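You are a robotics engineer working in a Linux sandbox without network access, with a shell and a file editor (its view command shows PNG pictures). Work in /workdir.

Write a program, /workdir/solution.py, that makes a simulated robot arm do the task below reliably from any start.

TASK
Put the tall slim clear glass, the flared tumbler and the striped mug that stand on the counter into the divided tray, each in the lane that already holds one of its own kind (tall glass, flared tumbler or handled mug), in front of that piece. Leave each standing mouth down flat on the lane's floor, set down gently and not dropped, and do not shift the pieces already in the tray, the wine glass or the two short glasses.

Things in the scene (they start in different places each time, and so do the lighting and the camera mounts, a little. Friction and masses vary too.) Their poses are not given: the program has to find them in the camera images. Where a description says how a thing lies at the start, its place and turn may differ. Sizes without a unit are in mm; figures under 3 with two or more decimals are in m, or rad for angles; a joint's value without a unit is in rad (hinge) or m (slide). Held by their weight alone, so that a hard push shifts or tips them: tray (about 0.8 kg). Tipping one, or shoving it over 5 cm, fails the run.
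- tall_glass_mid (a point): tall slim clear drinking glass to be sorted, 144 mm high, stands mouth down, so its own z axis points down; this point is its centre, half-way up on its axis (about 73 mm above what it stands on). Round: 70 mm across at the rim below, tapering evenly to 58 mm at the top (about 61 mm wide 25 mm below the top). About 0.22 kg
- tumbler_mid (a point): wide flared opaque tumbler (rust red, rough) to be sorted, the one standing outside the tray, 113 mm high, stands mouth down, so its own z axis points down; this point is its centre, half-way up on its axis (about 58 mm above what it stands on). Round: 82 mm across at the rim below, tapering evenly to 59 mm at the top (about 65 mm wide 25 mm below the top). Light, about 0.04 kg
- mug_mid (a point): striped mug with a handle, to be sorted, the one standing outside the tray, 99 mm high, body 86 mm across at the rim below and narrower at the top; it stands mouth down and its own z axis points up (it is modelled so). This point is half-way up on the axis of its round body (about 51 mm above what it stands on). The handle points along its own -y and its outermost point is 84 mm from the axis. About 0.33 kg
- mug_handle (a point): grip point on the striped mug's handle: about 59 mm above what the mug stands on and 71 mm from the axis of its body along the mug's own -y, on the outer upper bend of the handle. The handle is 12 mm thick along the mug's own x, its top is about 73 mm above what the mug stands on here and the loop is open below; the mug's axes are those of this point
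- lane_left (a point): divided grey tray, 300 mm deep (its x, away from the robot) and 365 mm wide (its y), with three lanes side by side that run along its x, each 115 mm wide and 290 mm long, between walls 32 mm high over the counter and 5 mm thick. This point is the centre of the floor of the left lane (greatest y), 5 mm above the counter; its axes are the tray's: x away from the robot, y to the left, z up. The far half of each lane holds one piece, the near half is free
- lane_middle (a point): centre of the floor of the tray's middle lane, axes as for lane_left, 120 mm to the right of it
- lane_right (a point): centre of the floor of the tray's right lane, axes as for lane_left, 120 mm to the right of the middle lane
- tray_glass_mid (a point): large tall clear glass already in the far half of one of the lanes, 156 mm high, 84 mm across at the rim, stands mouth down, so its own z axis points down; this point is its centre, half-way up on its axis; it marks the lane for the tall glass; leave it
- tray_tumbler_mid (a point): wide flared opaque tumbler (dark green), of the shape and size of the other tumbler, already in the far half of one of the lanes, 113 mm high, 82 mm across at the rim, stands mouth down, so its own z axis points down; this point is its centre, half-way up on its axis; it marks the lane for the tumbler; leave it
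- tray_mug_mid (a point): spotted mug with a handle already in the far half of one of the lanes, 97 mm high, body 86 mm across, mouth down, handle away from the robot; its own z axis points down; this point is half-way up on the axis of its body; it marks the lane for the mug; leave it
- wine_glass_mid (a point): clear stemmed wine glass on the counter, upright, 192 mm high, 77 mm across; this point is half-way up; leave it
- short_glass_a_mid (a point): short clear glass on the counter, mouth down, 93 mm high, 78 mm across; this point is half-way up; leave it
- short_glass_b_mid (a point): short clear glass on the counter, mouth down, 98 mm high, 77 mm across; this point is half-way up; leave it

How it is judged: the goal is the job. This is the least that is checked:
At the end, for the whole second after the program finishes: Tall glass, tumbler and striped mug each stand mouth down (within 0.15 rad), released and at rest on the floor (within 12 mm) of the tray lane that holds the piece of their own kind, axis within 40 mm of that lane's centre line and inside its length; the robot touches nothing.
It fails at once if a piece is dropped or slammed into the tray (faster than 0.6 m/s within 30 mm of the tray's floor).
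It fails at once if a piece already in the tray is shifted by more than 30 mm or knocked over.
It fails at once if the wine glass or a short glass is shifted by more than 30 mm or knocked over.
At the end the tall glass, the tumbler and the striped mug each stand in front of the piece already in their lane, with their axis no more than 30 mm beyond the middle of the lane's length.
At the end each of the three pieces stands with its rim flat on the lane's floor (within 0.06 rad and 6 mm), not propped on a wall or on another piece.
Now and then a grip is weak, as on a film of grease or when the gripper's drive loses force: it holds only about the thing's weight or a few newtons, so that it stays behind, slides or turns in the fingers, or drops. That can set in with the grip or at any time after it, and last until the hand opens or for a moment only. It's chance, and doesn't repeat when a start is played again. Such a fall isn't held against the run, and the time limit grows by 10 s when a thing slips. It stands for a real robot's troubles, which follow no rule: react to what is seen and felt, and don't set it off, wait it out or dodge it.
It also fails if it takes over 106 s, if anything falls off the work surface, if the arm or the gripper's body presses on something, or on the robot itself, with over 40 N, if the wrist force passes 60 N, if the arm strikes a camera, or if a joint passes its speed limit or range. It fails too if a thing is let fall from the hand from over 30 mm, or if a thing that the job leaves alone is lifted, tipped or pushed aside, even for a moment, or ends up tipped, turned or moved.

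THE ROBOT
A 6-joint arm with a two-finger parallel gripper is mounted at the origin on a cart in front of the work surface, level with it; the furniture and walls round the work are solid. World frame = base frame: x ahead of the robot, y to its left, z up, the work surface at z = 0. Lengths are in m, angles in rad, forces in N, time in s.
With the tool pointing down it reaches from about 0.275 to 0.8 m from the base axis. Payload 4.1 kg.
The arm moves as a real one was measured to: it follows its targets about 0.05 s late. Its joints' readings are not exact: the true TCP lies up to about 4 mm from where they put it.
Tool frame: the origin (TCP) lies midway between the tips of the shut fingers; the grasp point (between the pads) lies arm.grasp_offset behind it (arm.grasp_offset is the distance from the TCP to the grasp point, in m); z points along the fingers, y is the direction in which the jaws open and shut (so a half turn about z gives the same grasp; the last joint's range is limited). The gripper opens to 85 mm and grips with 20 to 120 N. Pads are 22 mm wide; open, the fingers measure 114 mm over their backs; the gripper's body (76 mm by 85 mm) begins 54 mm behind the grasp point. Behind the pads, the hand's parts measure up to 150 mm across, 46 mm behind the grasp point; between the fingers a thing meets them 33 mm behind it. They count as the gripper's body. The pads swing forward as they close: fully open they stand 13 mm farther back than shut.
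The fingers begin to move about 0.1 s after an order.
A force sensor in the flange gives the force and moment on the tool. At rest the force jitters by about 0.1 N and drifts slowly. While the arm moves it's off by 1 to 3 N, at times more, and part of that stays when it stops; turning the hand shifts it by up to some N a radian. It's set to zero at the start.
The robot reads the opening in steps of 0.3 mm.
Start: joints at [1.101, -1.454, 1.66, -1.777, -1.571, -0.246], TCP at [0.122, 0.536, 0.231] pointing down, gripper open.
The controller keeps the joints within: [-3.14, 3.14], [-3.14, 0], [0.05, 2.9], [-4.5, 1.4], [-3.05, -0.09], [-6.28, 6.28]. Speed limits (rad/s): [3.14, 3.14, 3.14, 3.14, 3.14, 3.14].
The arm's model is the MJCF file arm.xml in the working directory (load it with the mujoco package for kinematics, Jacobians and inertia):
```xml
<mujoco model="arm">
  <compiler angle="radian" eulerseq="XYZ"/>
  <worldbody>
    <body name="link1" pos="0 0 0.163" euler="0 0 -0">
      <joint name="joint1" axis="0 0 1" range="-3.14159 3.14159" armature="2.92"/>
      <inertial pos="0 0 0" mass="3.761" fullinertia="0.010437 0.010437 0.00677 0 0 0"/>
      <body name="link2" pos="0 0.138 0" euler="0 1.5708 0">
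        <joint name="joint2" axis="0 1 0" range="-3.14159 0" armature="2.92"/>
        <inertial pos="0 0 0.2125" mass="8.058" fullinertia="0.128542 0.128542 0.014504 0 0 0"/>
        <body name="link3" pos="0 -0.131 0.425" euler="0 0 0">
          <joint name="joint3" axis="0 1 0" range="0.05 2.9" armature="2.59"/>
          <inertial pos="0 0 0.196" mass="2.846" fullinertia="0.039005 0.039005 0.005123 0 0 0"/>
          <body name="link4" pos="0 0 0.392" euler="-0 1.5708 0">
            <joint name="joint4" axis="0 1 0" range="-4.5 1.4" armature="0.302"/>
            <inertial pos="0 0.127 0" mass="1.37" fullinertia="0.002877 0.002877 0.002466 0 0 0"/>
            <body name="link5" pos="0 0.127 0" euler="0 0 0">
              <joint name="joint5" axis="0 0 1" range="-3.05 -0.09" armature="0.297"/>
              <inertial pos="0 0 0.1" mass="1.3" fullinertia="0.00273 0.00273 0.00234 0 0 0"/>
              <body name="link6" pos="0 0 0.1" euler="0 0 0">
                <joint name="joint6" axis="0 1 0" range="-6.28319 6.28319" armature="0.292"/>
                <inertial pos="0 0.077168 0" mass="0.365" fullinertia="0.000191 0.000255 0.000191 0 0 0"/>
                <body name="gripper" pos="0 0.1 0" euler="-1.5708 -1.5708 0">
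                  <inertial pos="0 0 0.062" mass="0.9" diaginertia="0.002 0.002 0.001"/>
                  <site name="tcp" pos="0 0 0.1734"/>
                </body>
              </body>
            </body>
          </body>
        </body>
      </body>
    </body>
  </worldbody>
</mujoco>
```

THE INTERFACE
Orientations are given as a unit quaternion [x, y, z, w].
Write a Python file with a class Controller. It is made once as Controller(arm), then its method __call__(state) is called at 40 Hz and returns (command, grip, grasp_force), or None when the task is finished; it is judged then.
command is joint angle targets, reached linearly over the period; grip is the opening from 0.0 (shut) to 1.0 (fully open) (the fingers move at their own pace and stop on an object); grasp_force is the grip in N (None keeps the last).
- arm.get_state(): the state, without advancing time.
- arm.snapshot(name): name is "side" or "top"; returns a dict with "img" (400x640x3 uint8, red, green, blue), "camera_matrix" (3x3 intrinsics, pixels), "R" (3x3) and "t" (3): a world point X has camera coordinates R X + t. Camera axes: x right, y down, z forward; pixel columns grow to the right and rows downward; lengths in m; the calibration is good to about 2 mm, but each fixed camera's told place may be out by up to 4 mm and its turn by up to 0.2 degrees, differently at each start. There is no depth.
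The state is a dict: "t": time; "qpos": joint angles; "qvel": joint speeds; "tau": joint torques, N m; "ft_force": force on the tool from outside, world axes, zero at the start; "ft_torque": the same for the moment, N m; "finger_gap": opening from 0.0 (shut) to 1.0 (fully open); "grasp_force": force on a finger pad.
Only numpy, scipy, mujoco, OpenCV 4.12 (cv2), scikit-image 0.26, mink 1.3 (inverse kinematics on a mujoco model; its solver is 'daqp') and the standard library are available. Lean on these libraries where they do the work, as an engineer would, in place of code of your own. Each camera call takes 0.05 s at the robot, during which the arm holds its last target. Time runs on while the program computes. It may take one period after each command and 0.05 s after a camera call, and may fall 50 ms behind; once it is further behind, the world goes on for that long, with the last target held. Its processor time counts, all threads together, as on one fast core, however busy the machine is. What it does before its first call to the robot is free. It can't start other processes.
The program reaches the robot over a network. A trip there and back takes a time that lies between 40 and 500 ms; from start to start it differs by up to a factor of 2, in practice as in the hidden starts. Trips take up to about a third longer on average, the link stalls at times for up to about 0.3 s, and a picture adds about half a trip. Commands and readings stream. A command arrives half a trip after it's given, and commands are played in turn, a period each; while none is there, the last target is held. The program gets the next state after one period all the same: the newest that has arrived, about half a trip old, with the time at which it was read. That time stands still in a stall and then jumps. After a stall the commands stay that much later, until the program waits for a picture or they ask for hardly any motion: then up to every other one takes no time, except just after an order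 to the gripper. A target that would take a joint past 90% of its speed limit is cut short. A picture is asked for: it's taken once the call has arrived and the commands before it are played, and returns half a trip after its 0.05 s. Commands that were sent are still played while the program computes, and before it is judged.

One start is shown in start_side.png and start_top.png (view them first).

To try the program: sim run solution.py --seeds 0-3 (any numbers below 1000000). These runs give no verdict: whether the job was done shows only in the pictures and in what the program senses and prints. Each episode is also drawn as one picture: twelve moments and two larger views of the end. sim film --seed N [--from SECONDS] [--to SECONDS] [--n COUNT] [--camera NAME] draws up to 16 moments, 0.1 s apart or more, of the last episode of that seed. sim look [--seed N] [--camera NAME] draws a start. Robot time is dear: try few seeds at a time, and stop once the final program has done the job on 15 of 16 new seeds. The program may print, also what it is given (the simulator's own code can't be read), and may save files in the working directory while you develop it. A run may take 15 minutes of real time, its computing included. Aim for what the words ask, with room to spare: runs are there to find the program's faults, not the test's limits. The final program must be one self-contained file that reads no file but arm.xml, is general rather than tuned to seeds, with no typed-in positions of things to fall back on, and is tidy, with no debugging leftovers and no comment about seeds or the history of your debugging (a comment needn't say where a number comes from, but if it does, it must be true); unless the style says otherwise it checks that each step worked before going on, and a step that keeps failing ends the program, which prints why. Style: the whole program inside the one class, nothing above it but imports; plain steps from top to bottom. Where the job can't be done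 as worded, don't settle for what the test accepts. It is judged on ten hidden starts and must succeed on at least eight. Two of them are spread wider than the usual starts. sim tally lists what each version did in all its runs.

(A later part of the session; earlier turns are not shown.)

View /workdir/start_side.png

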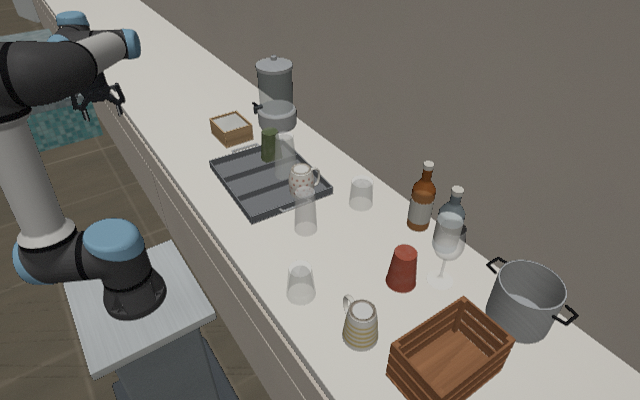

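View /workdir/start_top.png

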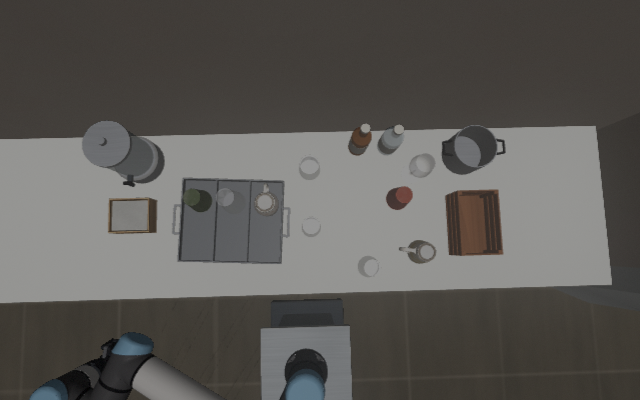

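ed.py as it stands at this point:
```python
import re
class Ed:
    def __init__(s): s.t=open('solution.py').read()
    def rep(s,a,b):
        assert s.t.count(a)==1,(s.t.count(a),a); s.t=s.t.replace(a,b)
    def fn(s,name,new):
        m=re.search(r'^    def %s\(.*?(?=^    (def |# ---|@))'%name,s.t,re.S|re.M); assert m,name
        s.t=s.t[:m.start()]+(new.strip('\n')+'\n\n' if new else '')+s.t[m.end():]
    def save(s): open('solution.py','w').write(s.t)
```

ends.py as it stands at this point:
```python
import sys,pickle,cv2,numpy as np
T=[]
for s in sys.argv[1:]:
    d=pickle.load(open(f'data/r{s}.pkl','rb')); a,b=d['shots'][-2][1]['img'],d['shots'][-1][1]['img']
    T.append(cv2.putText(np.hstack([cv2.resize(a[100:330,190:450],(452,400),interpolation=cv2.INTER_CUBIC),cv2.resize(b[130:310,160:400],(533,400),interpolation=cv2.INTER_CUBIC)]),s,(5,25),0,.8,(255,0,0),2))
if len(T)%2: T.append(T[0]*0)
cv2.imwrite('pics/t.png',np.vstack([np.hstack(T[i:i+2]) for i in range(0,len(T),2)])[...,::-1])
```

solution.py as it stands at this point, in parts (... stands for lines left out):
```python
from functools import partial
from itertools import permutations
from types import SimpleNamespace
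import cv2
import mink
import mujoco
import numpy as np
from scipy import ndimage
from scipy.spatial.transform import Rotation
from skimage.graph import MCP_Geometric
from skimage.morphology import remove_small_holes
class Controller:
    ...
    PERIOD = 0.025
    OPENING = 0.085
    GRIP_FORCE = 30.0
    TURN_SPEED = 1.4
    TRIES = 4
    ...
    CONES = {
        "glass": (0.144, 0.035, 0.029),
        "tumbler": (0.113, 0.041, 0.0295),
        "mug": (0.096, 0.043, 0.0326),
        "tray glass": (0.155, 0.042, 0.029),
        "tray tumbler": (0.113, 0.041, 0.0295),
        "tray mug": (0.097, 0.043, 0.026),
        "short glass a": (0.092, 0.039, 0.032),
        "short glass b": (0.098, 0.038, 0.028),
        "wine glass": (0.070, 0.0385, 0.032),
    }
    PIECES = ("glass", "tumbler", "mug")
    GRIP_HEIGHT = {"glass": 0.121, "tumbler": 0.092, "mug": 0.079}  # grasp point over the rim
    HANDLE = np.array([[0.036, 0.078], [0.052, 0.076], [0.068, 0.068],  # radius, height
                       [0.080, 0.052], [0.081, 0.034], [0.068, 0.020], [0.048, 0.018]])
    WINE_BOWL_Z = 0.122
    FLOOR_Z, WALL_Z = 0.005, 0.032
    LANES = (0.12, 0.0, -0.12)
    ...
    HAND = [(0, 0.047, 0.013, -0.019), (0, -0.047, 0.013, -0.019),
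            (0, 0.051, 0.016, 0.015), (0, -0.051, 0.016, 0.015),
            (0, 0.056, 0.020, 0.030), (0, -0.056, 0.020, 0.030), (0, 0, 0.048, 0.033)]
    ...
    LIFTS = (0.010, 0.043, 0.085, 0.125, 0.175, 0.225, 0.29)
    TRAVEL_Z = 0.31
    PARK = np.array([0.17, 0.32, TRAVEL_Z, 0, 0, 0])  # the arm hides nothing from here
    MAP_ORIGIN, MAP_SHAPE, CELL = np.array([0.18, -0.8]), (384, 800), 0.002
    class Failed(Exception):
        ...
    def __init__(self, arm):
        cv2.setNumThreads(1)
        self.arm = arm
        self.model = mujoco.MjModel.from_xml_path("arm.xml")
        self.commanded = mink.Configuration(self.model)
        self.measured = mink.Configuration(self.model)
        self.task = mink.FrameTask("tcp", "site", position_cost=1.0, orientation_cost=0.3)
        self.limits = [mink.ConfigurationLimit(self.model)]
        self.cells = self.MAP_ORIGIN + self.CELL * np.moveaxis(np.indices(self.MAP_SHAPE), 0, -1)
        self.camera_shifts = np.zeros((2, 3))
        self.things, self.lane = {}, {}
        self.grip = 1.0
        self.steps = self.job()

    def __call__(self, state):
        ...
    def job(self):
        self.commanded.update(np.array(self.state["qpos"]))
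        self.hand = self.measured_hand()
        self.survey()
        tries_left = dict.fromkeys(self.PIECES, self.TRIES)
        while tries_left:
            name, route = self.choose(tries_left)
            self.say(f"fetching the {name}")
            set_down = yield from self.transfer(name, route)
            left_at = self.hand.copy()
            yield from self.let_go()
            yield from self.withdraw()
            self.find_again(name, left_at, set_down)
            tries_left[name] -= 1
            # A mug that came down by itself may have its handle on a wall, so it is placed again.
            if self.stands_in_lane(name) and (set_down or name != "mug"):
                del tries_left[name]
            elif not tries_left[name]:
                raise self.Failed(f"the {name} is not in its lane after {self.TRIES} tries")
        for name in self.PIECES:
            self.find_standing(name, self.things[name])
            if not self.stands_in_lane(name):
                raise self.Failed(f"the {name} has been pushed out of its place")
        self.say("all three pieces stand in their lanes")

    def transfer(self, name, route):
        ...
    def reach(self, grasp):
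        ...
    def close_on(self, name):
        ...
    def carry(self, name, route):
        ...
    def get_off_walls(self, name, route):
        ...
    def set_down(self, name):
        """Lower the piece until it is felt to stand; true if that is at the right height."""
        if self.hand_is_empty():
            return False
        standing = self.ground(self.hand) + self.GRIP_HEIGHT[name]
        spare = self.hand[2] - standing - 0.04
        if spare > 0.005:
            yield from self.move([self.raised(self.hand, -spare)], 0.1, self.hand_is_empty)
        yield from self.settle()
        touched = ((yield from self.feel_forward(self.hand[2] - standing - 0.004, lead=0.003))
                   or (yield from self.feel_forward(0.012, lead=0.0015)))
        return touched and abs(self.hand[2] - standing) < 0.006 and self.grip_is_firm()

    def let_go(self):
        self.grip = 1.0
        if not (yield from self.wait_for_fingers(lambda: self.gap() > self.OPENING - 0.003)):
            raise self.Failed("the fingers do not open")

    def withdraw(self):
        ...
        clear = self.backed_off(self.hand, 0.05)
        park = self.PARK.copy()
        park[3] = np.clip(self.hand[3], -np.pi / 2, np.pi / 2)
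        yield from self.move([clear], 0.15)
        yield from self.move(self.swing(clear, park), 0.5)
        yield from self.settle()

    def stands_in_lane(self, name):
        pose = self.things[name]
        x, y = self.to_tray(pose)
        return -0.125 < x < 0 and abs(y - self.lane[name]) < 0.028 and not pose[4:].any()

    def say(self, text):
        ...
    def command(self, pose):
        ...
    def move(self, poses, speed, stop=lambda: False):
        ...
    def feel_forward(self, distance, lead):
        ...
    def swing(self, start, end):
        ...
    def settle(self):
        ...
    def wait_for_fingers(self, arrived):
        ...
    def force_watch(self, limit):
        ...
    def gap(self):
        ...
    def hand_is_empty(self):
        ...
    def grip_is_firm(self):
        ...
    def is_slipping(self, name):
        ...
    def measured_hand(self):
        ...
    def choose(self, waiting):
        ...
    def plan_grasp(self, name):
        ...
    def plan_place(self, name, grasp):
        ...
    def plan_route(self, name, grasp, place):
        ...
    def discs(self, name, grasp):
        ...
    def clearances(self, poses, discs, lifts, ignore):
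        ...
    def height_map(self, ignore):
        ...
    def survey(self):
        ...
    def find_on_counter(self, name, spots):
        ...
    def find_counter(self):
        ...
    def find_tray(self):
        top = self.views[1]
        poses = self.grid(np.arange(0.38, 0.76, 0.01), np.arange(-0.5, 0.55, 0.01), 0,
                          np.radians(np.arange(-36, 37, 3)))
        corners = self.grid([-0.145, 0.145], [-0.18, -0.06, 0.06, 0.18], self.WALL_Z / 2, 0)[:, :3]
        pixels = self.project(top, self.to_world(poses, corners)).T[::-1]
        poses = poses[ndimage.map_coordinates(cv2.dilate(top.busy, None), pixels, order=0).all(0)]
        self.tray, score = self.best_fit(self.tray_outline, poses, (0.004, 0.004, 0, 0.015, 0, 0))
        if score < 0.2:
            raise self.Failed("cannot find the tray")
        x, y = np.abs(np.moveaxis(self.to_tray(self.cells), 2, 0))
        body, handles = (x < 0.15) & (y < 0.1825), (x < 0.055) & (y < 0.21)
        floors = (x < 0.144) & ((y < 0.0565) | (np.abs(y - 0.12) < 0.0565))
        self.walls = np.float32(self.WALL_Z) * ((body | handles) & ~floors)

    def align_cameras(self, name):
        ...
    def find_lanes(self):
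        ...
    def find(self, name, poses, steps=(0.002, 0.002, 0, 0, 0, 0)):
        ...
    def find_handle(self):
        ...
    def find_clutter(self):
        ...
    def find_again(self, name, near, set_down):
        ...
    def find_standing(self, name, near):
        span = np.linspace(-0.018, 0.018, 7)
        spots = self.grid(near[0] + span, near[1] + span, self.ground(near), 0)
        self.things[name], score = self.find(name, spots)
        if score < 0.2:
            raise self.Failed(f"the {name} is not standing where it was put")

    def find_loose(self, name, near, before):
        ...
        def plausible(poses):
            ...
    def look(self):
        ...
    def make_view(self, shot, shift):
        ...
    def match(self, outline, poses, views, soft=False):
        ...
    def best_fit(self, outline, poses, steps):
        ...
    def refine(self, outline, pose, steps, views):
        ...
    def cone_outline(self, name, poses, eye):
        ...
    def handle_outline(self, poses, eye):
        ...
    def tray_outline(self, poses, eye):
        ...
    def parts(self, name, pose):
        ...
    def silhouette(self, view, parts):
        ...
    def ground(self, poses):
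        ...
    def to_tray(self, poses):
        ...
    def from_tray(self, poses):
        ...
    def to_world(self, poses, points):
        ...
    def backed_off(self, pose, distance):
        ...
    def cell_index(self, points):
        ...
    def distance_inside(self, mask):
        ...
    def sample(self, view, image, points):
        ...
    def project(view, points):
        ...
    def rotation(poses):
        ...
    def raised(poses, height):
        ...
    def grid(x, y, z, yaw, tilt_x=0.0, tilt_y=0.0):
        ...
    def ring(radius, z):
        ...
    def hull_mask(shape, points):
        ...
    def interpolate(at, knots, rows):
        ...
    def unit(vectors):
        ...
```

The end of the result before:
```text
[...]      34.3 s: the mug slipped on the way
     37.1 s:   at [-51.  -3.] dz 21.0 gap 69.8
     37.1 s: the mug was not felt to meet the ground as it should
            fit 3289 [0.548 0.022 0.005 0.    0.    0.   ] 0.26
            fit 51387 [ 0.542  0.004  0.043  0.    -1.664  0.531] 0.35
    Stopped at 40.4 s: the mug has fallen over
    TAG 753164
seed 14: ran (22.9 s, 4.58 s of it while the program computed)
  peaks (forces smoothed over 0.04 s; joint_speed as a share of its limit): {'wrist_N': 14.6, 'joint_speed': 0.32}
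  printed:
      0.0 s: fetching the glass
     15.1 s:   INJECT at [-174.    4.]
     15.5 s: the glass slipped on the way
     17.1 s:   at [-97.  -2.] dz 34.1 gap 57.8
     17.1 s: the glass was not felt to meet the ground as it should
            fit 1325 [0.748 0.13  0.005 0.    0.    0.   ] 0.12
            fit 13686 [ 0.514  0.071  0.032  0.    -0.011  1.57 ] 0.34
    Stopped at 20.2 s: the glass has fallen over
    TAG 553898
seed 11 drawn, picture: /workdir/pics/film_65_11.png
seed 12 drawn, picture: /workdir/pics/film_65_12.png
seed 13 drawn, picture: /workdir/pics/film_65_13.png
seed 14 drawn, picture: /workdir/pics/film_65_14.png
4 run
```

```bash
cd /workdir; cat > e9.py <<'E'
from ed import Ed
e=Ed()
e.rep('''        touched = ((yield from self.feel_forward(self.hand[2] - standing - 0.004, lead=0.003))
                   or (yield from self.feel_forward(0.012, lead=0.0015)))
''','''        touched = yield from self.feel_forward(self.hand[2] - standing - 0.004, lead=0.003)
        if not touched:
            lowest = standing - (0.006 if self.grip_is_firm() else 0)  # a weak grip cannot feel the ground
            touched = yield from self.feel_forward(self.hand[2] - lowest, lead=0.0015)
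''')
e.rep('''        if score < 0.2:
            raise self.Failed(f"the {name} is not standing''','''        if score < 0.18:
            raise self.Failed(f"the {name} is not standing''')
e.rep('''        for name in self.PIECES:
            self.find_standing(name, self.things[name])
            if not self.stands_in_lane(name):
                raise self.Failed(f"the {name} has been pushed out of its place")
        self.say("all three pieces stand in their lanes")
''','''        self.check_result()
''')
e.rep('''    def stands_in_lane(''','''    def check_result(self):
        """Confirm in the last pictures that all pieces are in place, and report on the other things."""
        for name in self.PIECES:
            self.find_standing(name, self.things[name])
            if not self.stands_in_lane(name):
                raise self.Failed(f"the {name} has been pushed out of its place")
        shift = max(np.linalg.norm(self.find(name, pose[None])[0] - pose)
                    for name, pose in self.things.items() if name not in self.PIECES)
        self.say(f"all three stand in their lanes; the others are within {1000 * shift:.0f} mm of their places")

    def stands_in_lane(''')
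e.rep('''        self.grip = 1.0
        self.steps''','''        self.grip = 1.0
        self.steps''')
e.rep("        self.things, self.lane = {}, {}\n","        self.things = {}  # name -> pose\n        self.lane = {}  # piece -> its lane's centre line, along the tray's y\n")
e.save()
E
python e9.py; sed -n 1,400p solution.py; awk 'length>115' solution.py; wc -l solution.py; sim run solution.py --seeds 100-103
```

```text
from functools import partial
from itertools import permutations
from types import SimpleNamespace

import cv2
import mink
import mujoco
import numpy as np
from scipy import ndimage
from scipy.spatial.transform import Rotation
from skimage.graph import MCP_Geometric
from skimage.morphology import remove_small_holes


class Controller:
    """Sorts the tall glass, the tumbler and the striped mug into their lanes of the tray.

    Things are found by matching their outlines to the edges in both pictures. Each piece is
    gripped from above, carried low round the other things, set down by feel and looked at again.

    A thing's pose is [x, y, z, yaw, tilt x, tilt y] of its rim's centre; the hand's pose is the
    same for the grasp point. The tilt is a rotation vector, zero for mouth or fingers down.
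    """

    PERIOD = 0.025
    OPENING = 0.085
    GRIP_FORCE = 30.0
    TURN_SPEED = 1.4
    TRIES = 4

    # Height, radius at the rim, radius at the top. The wine glass's is that of its upper bowl.
    CONES = {
        "glass": (0.144, 0.035, 0.029),
        "tumbler": (0.113, 0.041, 0.0295),
        "mug": (0.096, 0.043, 0.0326),
        "tray glass": (0.155, 0.042, 0.029),
        "tray tumbler": (0.113, 0.041, 0.0295),
        "tray mug": (0.097, 0.043, 0.026),
        "short glass a": (0.092, 0.039, 0.032),
        "short glass b": (0.098, 0.038, 0.028),
        "wine glass": (0.070, 0.0385, 0.032),
    }
    PIECES = ("glass", "tumbler", "mug")
    GRIP_HEIGHT = {"glass": 0.121, "tumbler": 0.092, "mug": 0.079}  # grasp point over the rim
    HANDLE = np.array([[0.036, 0.078], [0.052, 0.076], [0.068, 0.068],  # radius, height
                       [0.080, 0.052], [0.081, 0.034], [0.068, 0.020], [0.048, 0.018]])
    WINE_BOWL_Z = 0.122
    FLOOR_Z, WALL_Z = 0.005, 0.032
    LANES = (0.12, 0.0, -0.12)

    # The open hand as discs: x, y, radius, height of the underside over the grasp point.
    HAND = [(0, 0.047, 0.013, -0.019), (0, -0.047, 0.013, -0.019),
            (0, 0.051, 0.016, 0.015), (0, -0.051, 0.016, 0.015),
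            (0, 0.056, 0.020, 0.030), (0, -0.056, 0.020, 0.030), (0, 0, 0.048, 0.033)]
    # Heights at which a rim may be carried. The lowest that fits is used: the pieces topple if they fall.
    LIFTS = (0.010, 0.043, 0.085, 0.125, 0.175, 0.225, 0.29)
    TRAVEL_Z = 0.31
    PARK = np.array([0.17, 0.32, TRAVEL_Z, 0, 0, 0])  # the arm hides nothing from here
    MAP_ORIGIN, MAP_SHAPE, CELL = np.array([0.18, -0.8]), (384, 800), 0.002

    class Failed(Exception):
        """The job cannot go on."""

    def __init__(self, arm):
        cv2.setNumThreads(1)
        self.arm = arm
        self.model = mujoco.MjModel.from_xml_path("arm.xml")
        self.commanded = mink.Configuration(self.model)
        self.measured = mink.Configuration(self.model)
        self.task = mink.FrameTask("tcp", "site", position_cost=1.0, orientation_cost=0.3)
        self.limits = [mink.ConfigurationLimit(self.model)]
        self.cells = self.MAP_ORIGIN + self.CELL * np.moveaxis(np.indices(self.MAP_SHAPE), 0, -1)
        self.camera_shifts = np.zeros((2, 3))
        self.things = {}  # name -> pose
        self.lane = {}  # piece -> its lane's centre line, along the tray's y
        self.grip = 1.0
        self.steps = self.job()

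    def __call__(self, state):
        self.state = state
        try:
            return next(self.steps, None)
        except self.Failed as why:
            print(f"Stopped at {state['t']:.1f} s: {why}")
            return None

    # ------------------------------------------------------------------ the job

    def job(self):
        self.commanded.update(np.array(self.state["qpos"]))
        self.hand = self.measured_hand()
        self.survey()
        tries_left = dict.fromkeys(self.PIECES, self.TRIES)
        while tries_left:
            name, route = self.choose(tries_left)
            self.say(f"fetching the {name}")
            set_down = yield from self.transfer(name, route)
            left_at = self.hand.copy()
            yield from self.let_go()
            yield from self.withdraw()
            self.find_again(name, left_at, set_down)
            tries_left[name] -= 1
            # A mug that came down by itself may have its handle on a wall, so it is placed again.
            if self.stands_in_lane(name) and (set_down or name != "mug"):
                del tries_left[name]
            elif not tries_left[name]:
                raise self.Failed(f"the {name} is not in its lane after {self.TRIES} tries")
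        self.check_result()

    def transfer(self, name, route):
        """One try at taking a piece along a route; true if the hand has stood it down firmly."""
        if not (yield from self.reach(route[0])):
            self.say(f"the fingers met something on the way down to the {name}")
            return False
        if not (yield from self.close_on(name)):
            self.say(f"the fingers have no firm hold of the {name}")
            return False
        if not (yield from self.carry(name, route)):
            self.say(f"the {name} slipped on the way")
            yield from self.get_off_walls(name, route)
        if not (yield from self.set_down(name)):
            self.say(f"the {name} was not felt to meet the ground as it should")
            return False
        return True

    def reach(self, grasp):
        """Bring the open hand round a piece, stepping aside if a finger lands on it."""
        above, near = self.backed_off(grasp, 0.08), self.backed_off(grasp, 0.037)
        forward, sideways, back = self.rotation(grasp).T
        yield from self.move(self.swing(self.hand, above) + [above, near], 0.45)
        for _ in range(3):
            yield from self.settle()
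            moment = np.array(self.state["ft_torque"])
            yield from self.feel_forward((self.hand - grasp)[:3] @ back, lead=0.003)
            if (self.hand - grasp)[:3] @ back < 0.004:
                return True
            clear = self.backed_off(self.hand, 0.006)
            step = 0.005 * np.sign((self.state["ft_torque"] - moment) @ forward) * sideways
            yield from self.move([clear, clear + np.r_[step, 0, 0, 0]], 0.04)
        return False

    def close_on(self, name):
        """Grip a piece; the fingers aim just inside its top, so they cannot shut over it if it falls."""
        _, rim, top = self.CONES[name]
        self.grip = (2 * top - 0.008) / self.OPENING
        yield from self.wait_for_fingers(lambda: self.state["grasp_force"] > 1 or self.hand_is_empty())
        self.held_gap = self.gap()
        return self.held_gap < 2 * rim and not self.is_slipping(name)

    def carry(self, name, route):
        """Take the piece to above its place; stop and return false if it slips or bumps."""
        if not (yield from self.move(route[1:2], 0.06, lambda: self.is_slipping(name))):
            return False
        yield from self.settle()
        bumped = self.force_watch(12.0)
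        return (yield from self.move(route[2:-1], 0.12, lambda: self.is_slipping(name) or bumped()))

    def get_off_walls(self, name, route):
        """Take a slipping piece along its route to the nearest spot where it can stand."""
        route = route[1:-1]
        free = self.clearances(route, self.discs(name, route[0]), [0.008], name)[0].min(0) > 0.01
        free[-1] = True
        here = np.linalg.norm(route[:, :2] - self.hand[:2], axis=1).argmin()
        there = min(np.flatnonzero(free), key=lambda i: abs(i - here))
        if here not in (0, there) and not self.hand_is_empty():
            step = np.sign(there - here)
            way = np.vstack([self.hand, route[np.arange(here, there, step) + step]])
            # A grip that is firm again makes up for the height that the piece has lost.
            yield from self.move(self.raised(way, 0.015 * self.grip_is_firm()), 0.06, self.hand_is_empty)

    def set_down(self, name):
        """Lower the piece until it is felt to stand; true if that is at the right height."""
        if self.hand_is_empty():
            return False
        standing = self.ground(self.hand) + self.GRIP_HEIGHT[name]
        spare = self.hand[2] - standing - 0.04
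        if spare > 0.005:
            yield from self.move([self.raised(self.hand, -spare)], 0.1, self.hand_is_empty)
        yield from self.settle()
        touched = yield from self.feel_forward(self.hand[2] - standing - 0.004, lead=0.003)
        if not touched:
            lowest = standing - (0.006 if self.grip_is_firm() else 0)  # a weak grip cannot feel the ground
            touched = yield from self.feel_forward(self.hand[2] - lowest, lead=0.0015)
        return touched and abs(self.hand[2] - standing) < 0.006 and self.grip_is_firm()

    def let_go(self):
        self.grip = 1.0
        if not (yield from self.wait_for_fingers(lambda: self.gap() > self.OPENING - 0.003)):
            raise self.Failed("the fingers do not open")

    def withdraw(self):
        """Back out along the fingers and leave the cameras' view."""
        clear = self.backed_off(self.hand, 0.05)
        park = self.PARK.copy()
        park[3] = np.clip(self.hand[3], -np.pi / 2, np.pi / 2)
        yield from self.move([clear], 0.15)
        yield from self.move(self.swing(clear, park), 0.5)
        yield from self.settle()

    def check_result(self):
        """Confirm in the last pictures that all pieces are in place, and report on the other things."""
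        for name in self.PIECES:
            self.find_standing(name, self.things[name])
            if not self.stands_in_lane(name):
                raise self.Failed(f"the {name} has been pushed out of its place")
        shift = max(np.linalg.norm(self.find(name, pose[None])[0] - pose)
                    for name, pose in self.things.items() if name not in self.PIECES)
        self.say(f"all three stand in their lanes; the others are within {1000 * shift:.0f} mm of their places")

    def stands_in_lane(self, name):
        pose = self.things[name]
        x, y = self.to_tray(pose)
        return -0.125 < x < 0 and abs(y - self.lane[name]) < 0.028 and not pose[4:].any()

    def say(self, text):
        print(f"{self.state['t']:5.1f} s: {text}")

    # ------------------------------------------------------------------ moving and feeling

    def command(self, pose):
        """The order that puts the hand at a pose."""
        self.hand = np.array(pose)
        turn = self.rotation(pose) @ np.diag([1.0, -1.0, -1.0])
        tcp = pose[:3] + self.arm.grasp_offset * turn[:, 2]
        self.task.set_target(mink.SE3.from_rotation_and_translation(mink.SO3.from_matrix(turn), tcp))
        for _ in range(2):
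            step = mink.solve_ik(self.commanded, [self.task], 1.0, "daqp", 1e-6, limits=self.limits)
            self.commanded.integrate_inplace(step, 1.0)
        if np.linalg.norm(self.task.compute_error(self.commanded)) > 0.005:
            raise self.Failed(f"the arm cannot reach {np.round(pose[:3], 3)}")
        return self.commanded.q.copy(), self.grip, self.GRIP_FORCE

    def move(self, poses, speed, stop=lambda: False):
        """Go smoothly through the poses; brake and return false once `stop` comes true."""
        path = np.vstack([self.hand, *poses])
        legs = np.diff(path, axis=0)
        times = np.maximum(np.linalg.norm(legs[:, :3], axis=1) / speed,
                           np.linalg.norm(legs[:, 3:], axis=1) / self.TURN_SPEED)
        ticks = np.r_[0, np.cumsum(times + 1e-9)] / self.PERIOD
        blend = 9 if speed > 0.15 else 5
        path = self.interpolate(np.arange(-blend, ticks[-1] + blend + 1), ticks, path)
        path = ndimage.gaussian_filter1d(path, blend / 2, axis=0, mode="nearest", radius=blend)
        slowing = np.cumsum(np.linspace(1, 0, 2 + int(speed * 30))[1:])
        for tick, pose in enumerate(path):
            yield self.command(pose)
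            if stop():
                for slower in self.interpolate(tick + slowing, np.arange(len(path)), path):
                    yield self.command(slower)
                return False
        return True

    def feel_forward(self, distance, lead):
        """Creep along the fingers; stop and return true on meeting something.

        The target never runs more than `lead` ahead of the late readings, which bounds the force.
        """
        start, back, gone = self.hand, self.rotation(self.hand)[:, 2], 0.0
        for _ in range(600):
            reached = (start[:3] - self.measured_hand()[:3]) @ back
            if (self.state["ft_force"] - self.resting_force) @ back > 4.0:
                yield self.command(self.backed_off(start, -reached))
                return True
            if gone >= distance or self.hand_is_empty():
                return False
            gone = min(gone + lead * self.PERIOD / 0.2, reached + lead, distance)
            yield self.command(self.backed_off(start, -gone))
        raise self.Failed("the arm does not follow its target")

    def swing(self, start, end):
        """Poses that lead round the base, high over everything, from above one to above another."""
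        ends = np.array([start, end])
        poses = np.linspace(start, end, 12)
        radius = np.linspace(*np.hypot(ends[:, 0], ends[:, 1]), 12)
        bearing = np.linspace(*np.arctan2(ends[:, 1], ends[:, 0]), 12)
        poses[:, :3] = np.c_[radius * np.cos(bearing), radius * np.sin(bearing), [self.TRAVEL_Z] * 12]
        return list(poses)

    def settle(self):
        """Hold until the readings show the arm at rest on its target, and note the force there."""
        for _ in range(120):
            yield self.command(self.hand)
            if (np.abs(self.state["qpos"] - self.commanded.q).max() < 0.002
                    and np.abs(self.state["qvel"]).max() < 0.02):
                self.resting_force = np.array(self.state["ft_force"])
                return
        raise self.Failed("the arm does not come to its target")

    def wait_for_fingers(self, arrived):
        """Hold until `arrived` is true and the opening has stopped changing."""
        gap, since = self.gap(), self.state["t"]
        for _ in range(100):
            yield self.command(self.hand)
            if abs(self.gap() - gap) > 0.0004 or not arrived():
                gap, since = self.gap(), self.state["t"]
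            elif self.state["t"] - since > 0.15:
                return True
        return False

    def force_watch(self, limit):
        """A test of whether the wrist force has changed from what it is now."""
        start = np.array(self.state["ft_force"])
        return lambda: np.linalg.norm(self.state["ft_force"] - start) > limit

    def gap(self):
        return self.state["finger_gap"] * self.OPENING

    def hand_is_empty(self):
        return self.grip < 1 and self.gap() < self.grip * self.OPENING + 0.001

    def grip_is_firm(self):
        return self.state["grasp_force"] > self.GRIP_FORCE / 2

    def is_slipping(self, name):
        """The grip has lost its force, or has narrowed because the tapered piece slid down 5 mm."""
        height, rim, top = self.CONES[name]
        return not self.grip_is_firm() or self.held_gap - self.gap() > 0.005 * 2 * (rim - top) / height

    def measured_hand(self):
        self.measured.update(np.array(self.state["qpos"]))
        tcp = self.measured.get_transform_frame_to_world("tcp", "site").as_matrix()
        point = tcp[:3, 3] - self.arm.grasp_offset * tcp[:3, 2]
        return np.r_[point, np.arctan2(tcp[1, 0], tcp[0, 0]), 0, 0]

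    # ------------------------------------------------------------------ planning

    def choose(self, waiting):
        """The next piece and its route, from the order in which all can be carried lowest."""
        present, plans, options = self.things, {}, []
        for order in permutations(sorted(waiting, key=lambda name: -self.lane[name])):
            self.things, risk = dict(present), 0.0
            for i, name in enumerate(order):
                key = (name, frozenset(order[:i]))
                if key not in plans:
                    grasp, room = self.plan_grasp(name)
                    plans[key] = self.plan_route(name, grasp, self.plan_place(name, grasp)), room
                route, room = plans[key]
                extra = route[1:-1, 2] - self.GRIP_HEIGHT[name] - self.LIFTS[1]
                risk += 0.01 * len(route) + extra.clip(0).sum() + 1000 * max(0.008 - room, 0)
                self.things[name] = self.raised(route[-1], -self.GRIP_HEIGHT[name])
                self.things[name][3] += present[name][3] - route[0, 3]
            options.append((risk, order[0]))
            if risk < 0.8 * len(waiting):
                break
        self.things, name = present, min(options)[1]
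        return name, plans[name, frozenset()][0]

    def plan_grasp(self, name):
        """The grasp along the piece's axis that leaves the hand most room, and that room."""
        piece = self.things[name]
        turns = np.radians(np.arange(-45, 46, 5) if name == "mug" else np.arange(-90, 90, 5))
        grasps = np.tile(self.backed_off(piece, self.GRIP_HEIGHT[name]), (len(turns), 1))
        grasps[:, 3] = ((piece if name == "mug" else self.tray)[3] + turns + np.pi / 2) % np.pi - np.pi / 2
        hand = np.array(self.HAND)
        x, y, z = self.to_world(grasps, hand[:, [0, 1, 3]]).reshape(-1, 3).T
        discs = np.c_[x, y, np.tile(hand[:, 2], len(grasps)), z.round(3)]
        room = self.clearances(np.zeros((1, 6)), discs, [0], name).reshape(len(grasps), -1).min(1)
        best = (np.minimum(room, 0.015 if name == "mug" else 0.035) - 0.008 * np.abs(turns)).argmax()
        return grasps[best], room[best]

    def plan_place(self, name, grasp):
        """The hand's pose in the lane's near half that leaves piece and hand most room."""
        poses = self.from_tray(self.grid(np.arange(-0.1, -0.04, 0.002),
                                         self.lane[name] + np.linspace(-0.004, 0.004, 5),
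                                         self.FLOOR_Z + self.GRIP_HEIGHT[name],
                                         np.radians(np.arange(-180, 180, 5))))
        turn = (poses[:, 3] - grasp[3] + np.pi) % (2 * np.pi) - np.pi
        poses[:, 3] = grasp[3] + turn
        room = self.clearances(poses, self.discs(name, grasp), [0.008], name)[0]
        least = -0.004 * np.log(np.exp(-room / 0.004).sum(0))
        best = (least - 0.0007 * np.abs(turn)).argmax()
        if room[:, best].min() < 0.002:
            raise self.Failed(f"there is no room for the {name} in its lane")
        return poses[best]

    def plan_route(self, name, grasp, place):
        """Poses from grasp to place that keep the piece low and well away from other things."""
        discs = self.discs(name, grasp)
        low, high = sorted([grasp[1], place[1]])
        axes = (np.arange(0.26, 0.78, 0.01), np.arange(low - 0.1, high + 0.1, 0.01),
                grasp[3] + np.linspace(-np.pi, np.pi, 25))
        shape = tuple(map(len, axes))
        poses = self.grid(axes[0], axes[1], 0, axes[2])
        room = self.clearances(poses, discs, [self.LIFTS[0], *self.LIFTS[1::2]], name).min(1)
        cost = 1 + np.array([4, 40, 30, 30]) @ np.clip((0.04 - room) / 0.025, 0, 1) ** 2
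        cost += 60 * np.clip((0.09 - self.edge_distance.flat[self.cell_index(poses)]) / 0.05, 0, 2) ** 2
        cost += 200 * (np.abs(np.hypot(poses[:, 0], poses[:, 1]) - 0.55) > 0.22)
        start, goal = (tuple(np.abs(axis - value).argmin() for axis, value in zip(axes, pose[[0, 1, 3]]))
                       for pose in (grasp, place))
        search = MCP_Geometric(cost.reshape(shape), sampling=(1, 1, 2))
        search.find_costs([start], [goal])
        route = poses.reshape(*shape, 6)[tuple(np.transpose(search.traceback(goal)))]
        route = np.vstack([[grasp] * 4, route[1:-1], [place] * 4])
        route = ndimage.gaussian_filter1d(route, 1.5, axis=0, mode="nearest", radius=3)
        route[:, 4:] = 0

        # Rise over whatever cannot be passed with a margin; near the ends less has to do.
        room = self.clearances(route, discs, self.LIFTS, name).min(1)
        margins = [np.clip(room[1, end], -0.004, 0.01) - 0.004
                   + np.linalg.norm(route[:, :2] - route[end, :2], axis=1) / 3 for end in (0, -1)]
        safe = room > np.minimum(np.minimum(*margins), 0.015)
808 solution.py
seed 100: ran (68.54 s, 3.95 s of it while the program computed)
  peaks (forces smoothed over 0.04 s; joint_speed as a share of its limit): {'wrist_N': 19.27, 'joint_speed': 0.48}
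  printed:
      0.0 s: fetching the tumbler
     26.5 s: the tumbler stands (-82, -3) mm from its lane's centre
     26.5 s: fetching the glass
     46.1 s: the glass stands (-79, -5) mm from its lane's centre
     46.1 s: fetching the mug
     66.4 s: the mug stands (-45, -2) mm from its lane's centre
     66.4 s: all three stand in their lanes; the others are within 1 mm of their places
seed 101: ran (64.15 s, 3.98 s of it while the program computed)
  peaks (forces smoothed over 0.04 s; joint_speed as a share of its limit): {'wrist_N': 21.8, 'joint_speed': 0.63}
  printed:
      0.0 s: fetching the mug
     24.1 s: the mug stands (-45, -0) mm from its lane's centre
     24.1 s: fetching the tumbler
     44.0 s: the tumbler stands (-72, 1) mm from its lane's centre
     44.0 s: fetching the glass
     62.0 s: the glass stands (-76, 1) mm from its lane's centre
     62.0 s: all three stand in their lanes; the others are within 0 mm of their places
seed 102: ran (64.34 s, 3.88 s of it while the program computed)
  peaks (forces smoothed over 0.04 s; joint_speed as a share of its limit): {'wrist_N': 21.77, 'joint_speed': 0.49}
  printed:
      0.0 s: fetching the mug
     22.4 s: the mug stands (-90, -2) mm from its lane's centre
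     22.4 s: fetching the glass
     42.0 s: the glass stands (-52, -0) mm from its lane's centre
     42.0 s: fetching the tumbler
     62.2 s: the tumbler stands (-89, -1) mm from its lane's centre
     62.2 s: all three stand in their lanes; the others are within 1 mm of their places
seed 103: ran (60.03 s, 3.94 s of it while the program computed)
  peaks (forces smoothed over 0.04 s; joint_speed as a share of its limit): {'wrist_N': 22.56, 'joint_speed': 0.58}
  printed:
      0.0 s: fetching the glass
     22.1 s: the glass stands (-77, -1) mm from its lane's centre
     22.1 s: fetching the tumbler
     38.7 s: the tumbler stands (-52, 9) mm from its lane's centre
     38.7 s: fetching the mug
     58.0 s: the mug stands (-92, 8) mm from its lane's centre
     58.0 s: all three stand in their lanes; the others are within 0 mm of their places
seed 100 drawn, picture: /workdir/pics/film_69_100.png
seed 101 drawn, picture: /workdir/pics/film_69_101.png
seed 102 drawn, picture: /workdir/pics/film_69_102.png
seed 103 drawn, picture: /workdir/pics/film_69_103.png
4 run
```

```bash
cd /workdir; sim run solution.py --seeds 104-109 | grep -v "fetching\|drawn"; sim run solution.py --seeds 110-115 | grep -v "fetching\|drawn"; sim tally; python - <<'E'
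import cv2,glob,numpy as np
T=[]
for s in range(100,116):
    a=cv2.imread(glob.glob(f'pics/film_*_{s}.png')[0])[675:]; T.append(cv2.putText(cv2.resize(a[130:310,130:470],(640,339),interpolation=cv2.INTER_CUBIC),str(s),(5,25),0,.8,(0,0,255),2))
T+=[T[0]*0]*2
cv2.imwrite('pics/t.png',np.vstack([np.hstack(T[i:i+3]) for i in range(0,18,3)]))
E
```

View /workdir/pics/t.png

```text
seed 104: ran (63.16 s, 3.88 s of it while the program computed)
  peaks (forces smoothed over 0.04 s; joint_speed as a share of its limit): {'wrist_N': 21.94, 'joint_speed': 0.43}
  printed:
     21.9 s: the mug stands (-94, -2) mm from its lane's centre
     41.9 s: the glass stands (-88, -1) mm from its lane's centre
     61.0 s: the tumbler stands (-60, 4) mm from its lane's centre
     61.0 s: all three stand in their lanes; the others are within 0 mm of their places
seed 105: ran (77.38 s, 5.49 s of it while the program computed)
  peaks (forces smoothed over 0.04 s; joint_speed as a share of its limit): {'wrist_N': 42.69, 'joint_speed': 0.46}
  printed:
     12.2 s: the tumbler slipped on the way
     12.9 s: the tumbler was not felt to meet the ground as it should
     16.5 s: the tumbler stands (-94, -563) mm from its lane's centre
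     38.0 s: the tumbler stands (-92, -2) mm from its lane's centre
     56.2 s: the mug stands (-37, 1) mm from its lane's centre
     75.3 s: the glass stands (-89, 2) mm from its lane's centre
     75.3 s: all three stand in their lanes; the others are within 0 mm of their places
seed 106: ran (68.98 s, 5.95 s of it while the program computed)
  peaks (forces smoothed over 0.04 s; joint_speed as a share of its limit): {'wrist_N': 19.52, 'joint_speed': 0.55}
  printed:
     24.9 s: the glass stands (-91, -2) mm from its lane's centre
     43.3 s: the tumbler stands (-63, -2) mm from its lane's centre
     66.9 s: the mug stands (-46, -3) mm from its lane's centre
     66.9 s: all three stand in their lanes; the others are within 0 mm of their places
seed 107: ran (69.01 s, 3.98 s of it while the program computed)
  peaks (forces smoothed over 0.04 s; joint_speed as a share of its limit): {'wrist_N': 21.17, 'joint_speed': 0.48}
  printed:
     24.1 s: the glass stands (-76, -2) mm from its lane's centre
     47.3 s: the tumbler stands (-84, -1) mm from its lane's centre
     66.8 s: the mug stands (-54, 3) mm from its lane's centre
     66.8 s: all three stand in their lanes; the others are within 0 mm of their places
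seed 108: ran (63.61 s, 3.9 s of it while the program computed)
  peaks (forces smoothed over 0.04 s; joint_speed as a share of its limit): {'wrist_N': 27.92, 'joint_speed': 0.58}
  printed:
     23.8 s: the glass stands (-90, -0) mm from its lane's centre
     45.1 s: the tumbler stands (-89, 4) mm from its lane's centre
     61.5 s: the mug stands (-83, 3) mm from its lane's centre
     61.5 s: all three stand in their lanes; the others are within 1 mm of their places
seed 109: ran (72.78 s, 4.78 s of it while the program computed)
  peaks (forces smoothed over 0.04 s; joint_speed as a share of its limit): {'wrist_N': 20.74, 'joint_speed': 0.48}
  printed:
     21.9 s: the glass stands (-52, -2) mm from its lane's centre
     28.7 s: the tumbler slipped on the way
     29.0 s: the tumbler was not felt to meet the ground as it should
     32.9 s: the tumbler stands (49, -393) mm from its lane's centre
     53.1 s: the tumbler stands (-82, -1) mm from its lane's centre
     70.8 s: the mug stands (-43, -3) mm from its lane's centre
     70.8 s: all three stand in their lanes; the others are within 2 mm of their places
6 run
seed 110: ran (63.25 s, 3.88 s of it while the program computed)
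  peaks (forces smoothed over 0.04 s; joint_speed as a share of its limit): {'wrist_N': 20.5, 'joint_speed': 0.53}
  printed:
     24.6 s: the mug stands (-44, -0) mm from its lane's centre
     43.4 s: the glass stands (-90, 0) mm from its lane's centre
     61.2 s: the tumbler stands (-44, -0) mm from its lane's centre
     61.2 s: all three stand in their lanes; the others are within 0 mm of their places
seed 111: ran (67.03 s, 3.98 s of it while the program computed)
  peaks (forces smoothed over 0.04 s; joint_speed as a share of its limit): {'wrist_N': 23.19, 'joint_speed': 0.58}
  printed:
     22.1 s: the tumbler stands (-48, 1) mm from its lane's centre
     44.9 s: the mug stands (-88, 0) mm from its lane's centre
     64.8 s: the glass stands (-54, 0) mm from its lane's centre
     64.8 s: all three stand in their lanes; the others are within 1 mm of their places
seed 112: ran (62.15 s, 3.8 s of it while the program computed)
  peaks (forces smoothed over 0.04 s; joint_speed as a share of its limit): {'wrist_N': 26.4, 'joint_speed': 0.44}
  printed:
     25.2 s: the mug stands (-50, 4) mm from its lane's centre
     45.1 s: the glass stands (-77, 1) mm from its lane's centre
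     60.1 s: the tumbler stands (-87, 1) mm from its lane's centre
     60.1 s: all three stand in their lanes; the others are within 0 mm of their places
seed 113: ran (61.65 s, 3.98 s of it while the program computed)
  peaks (forces smoothed over 0.04 s; joint_speed as a share of its limit): {'wrist_N': 21.78, 'joint_speed': 0.4}
  printed:
     23.9 s: the tumbler stands (-50, 3) mm from its lane's centre
     43.2 s: the mug stands (-94, 2) mm from its lane's centre
     59.6 s: the glass stands (-90, 2) mm from its lane's centre
     59.6 s: all three stand in their lanes; the others are within 0 mm of their places
seed 114: ran (62.9 s, 3.75 s of it while the program computed)
  peaks (forces smoothed over 0.04 s; joint_speed as a share of its limit): {'wrist_N': 20.31, 'joint_speed': 0.48}
  printed:
     22.4 s: the tumbler stands (-87, -1) mm from its lane's centre
     41.3 s: the glass stands (-85, -2) mm from its lane's centre
     60.9 s: the mug stands (-46, 1) mm from its lane's centre
     60.9 s: all three stand in their lanes; the others are within 1 mm of their places
seed 115: ran (70.24 s, 4.52 s of it while the program computed)
  peaks (forces smoothed over 0.04 s; joint_speed as a share of its limit): {'wrist_N': 17.0, 'joint_speed': 0.45}
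  printed:
     21.5 s: the mug stands (-92, -2) mm from its lane's centre
     39.2 s: the tumbler stands (-43, 0) mm from its lane's centre
     46.2 s: the glass slipped on the way
     46.3 s: the glass was not felt to meet the ground as it should
     50.2 s: the glass stands (-87, -332) mm from its lane's centre
     68.2 s: the glass stands (-85, 1) mm from its lane's centre
     68.2 s: all three stand in their lanes; the others are within 0 mm of their places
6 run
version 1, capture.py: 32 runs, on seeds 0-7,20-43; peak wrist force 0 N, highest fall 0 mm, largest shift of a thing to be left alone 0 mm
version 2, dbg.py: 2 runs, on seeds 0-1; peak wrist force 31 N, highest fall 0 mm, largest shift of a thing to be left alone 0 mm
version 3, dbg.py: 8 runs, on seeds 2-9; peak wrist force 23 N, highest fall 0 mm, largest shift of a thing to be left alone 0 mm
version 4, dbg.py: 5 runs, on seeds 10-14; peak wrist force 64 N, highest fall 48 mm, largest shift of a thing to be left alone 3 mm
version 5, dbg.py: 4 runs, on seeds 11-14; peak wrist force 63 N, highest fall 13 mm, largest shift of a thing to be left alone 39 mm
version 6, dbg.py: 4 runs, on seeds 11-14; peak wrist force 29 N, highest fall 35 mm, largest shift of a thing to be left alone 6 mm
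version 7, dbg.py: 3 runs, on seeds 20,29-30; peak wrist force 61 N, highest fall 79 mm, largest shift of a thing to be left alone 33 mm
version 8, dbg.py: 3 runs, on seeds 20,29-30; peak wrist force 28 N, highest fall 4 mm, largest shift of a thing to be left alone 0 mm
version 9, dbg.py: 4 runs, on seeds 11-14; peak wrist force 34 N, highest fall 73 mm, largest shift of a thing to be left alone 27 mm
version 10, solution.py as it stands: 16 runs, on seeds 100-115; peak wrist force 43 N, highest fall 0 mm, largest shift of a thing to be left alone 0 mm
```

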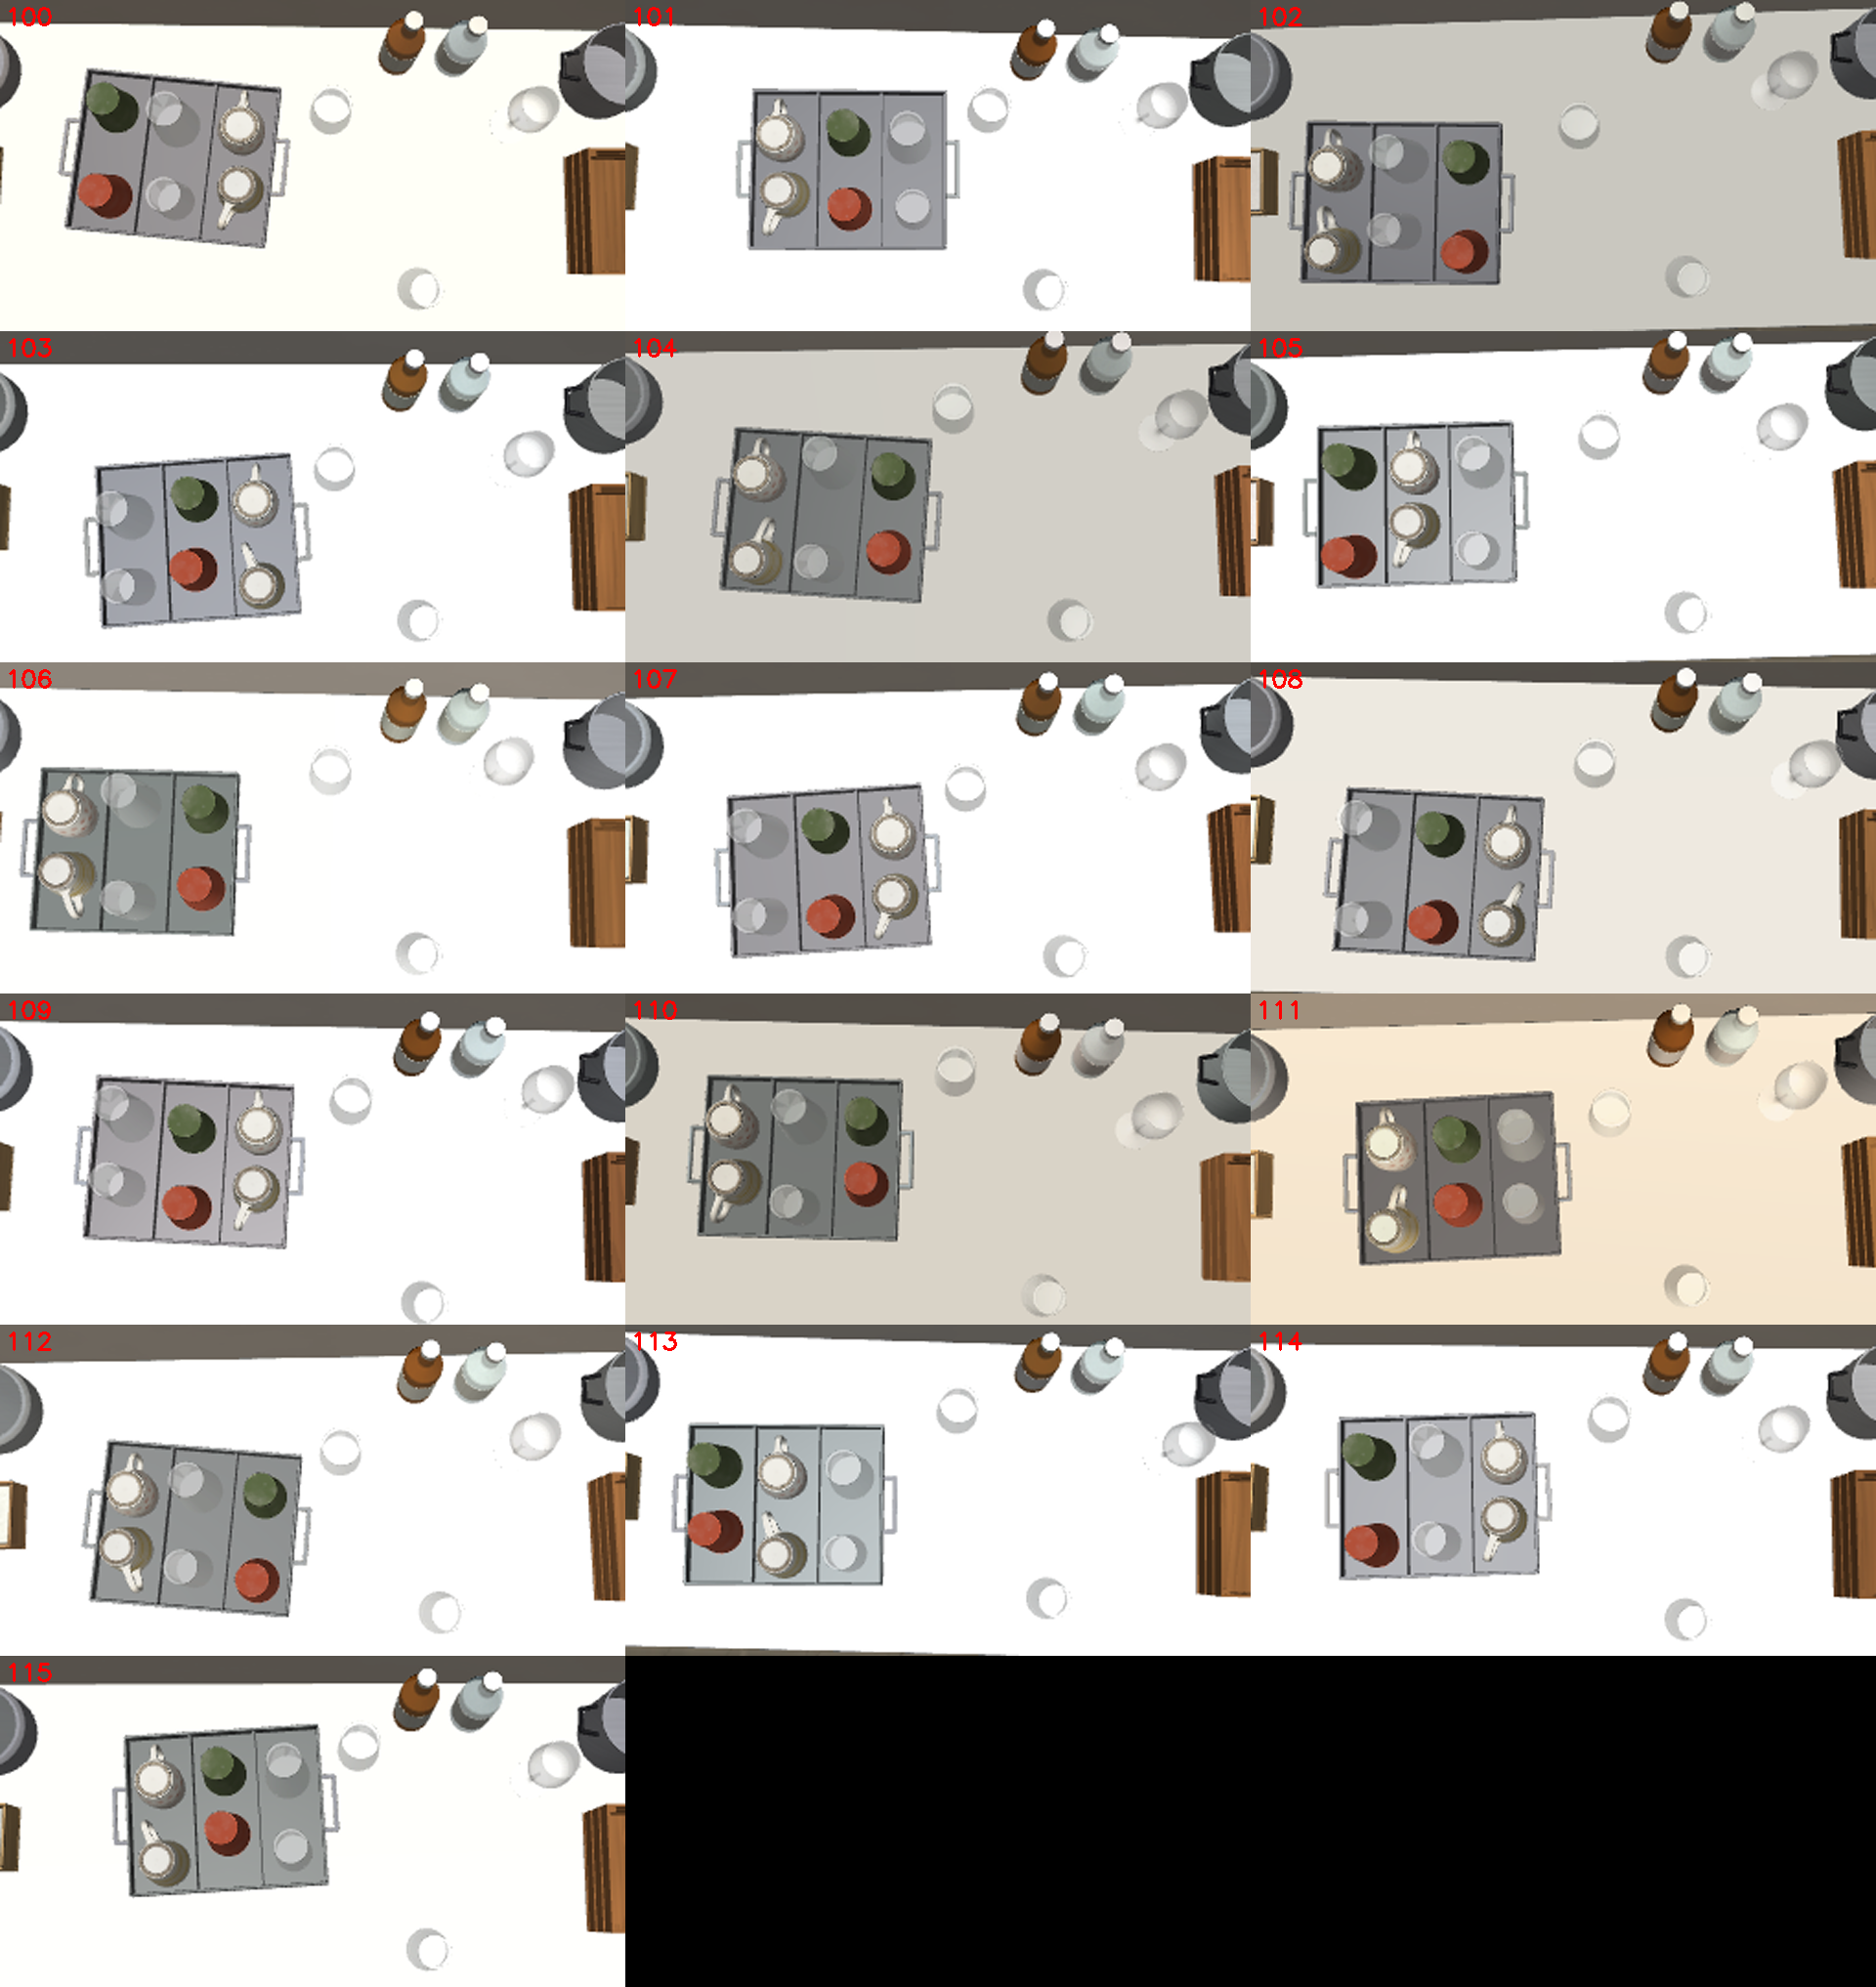

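```bash
cd /workdir; mkdir -p dev; for f in *.py *.sh last.txt data; do [ $f != solution.py ] && mv $f dev/; done; rm -rf __pycache__; grep -n -i "seed\|debug\|pickle\|open(" solution.py; python - <<'E'
import ast,re
t=open('solution.py').read(); m=ast.parse(t)
print({type(n).__name__ for n in m.body}, 'unused:',[f for f in re.findall(r'def (\w+)',t) if len(re.findall(r'\b'+f+r'\b',t))<2 and not f.startswith('__')])
E
sim tally | tail -1; ls
```

```text
{'ClassDef', 'Import', 'ImportFrom'} unused: []
version 10, solution.py as it stands: 16 runs, on seeds 100-115; peak wrist force 43 N, highest fall 0 mm, largest shift of a thing to be left alone 0 mm
arm.xml
dev
pics
solution.py
start_side.png
start_top.png
```

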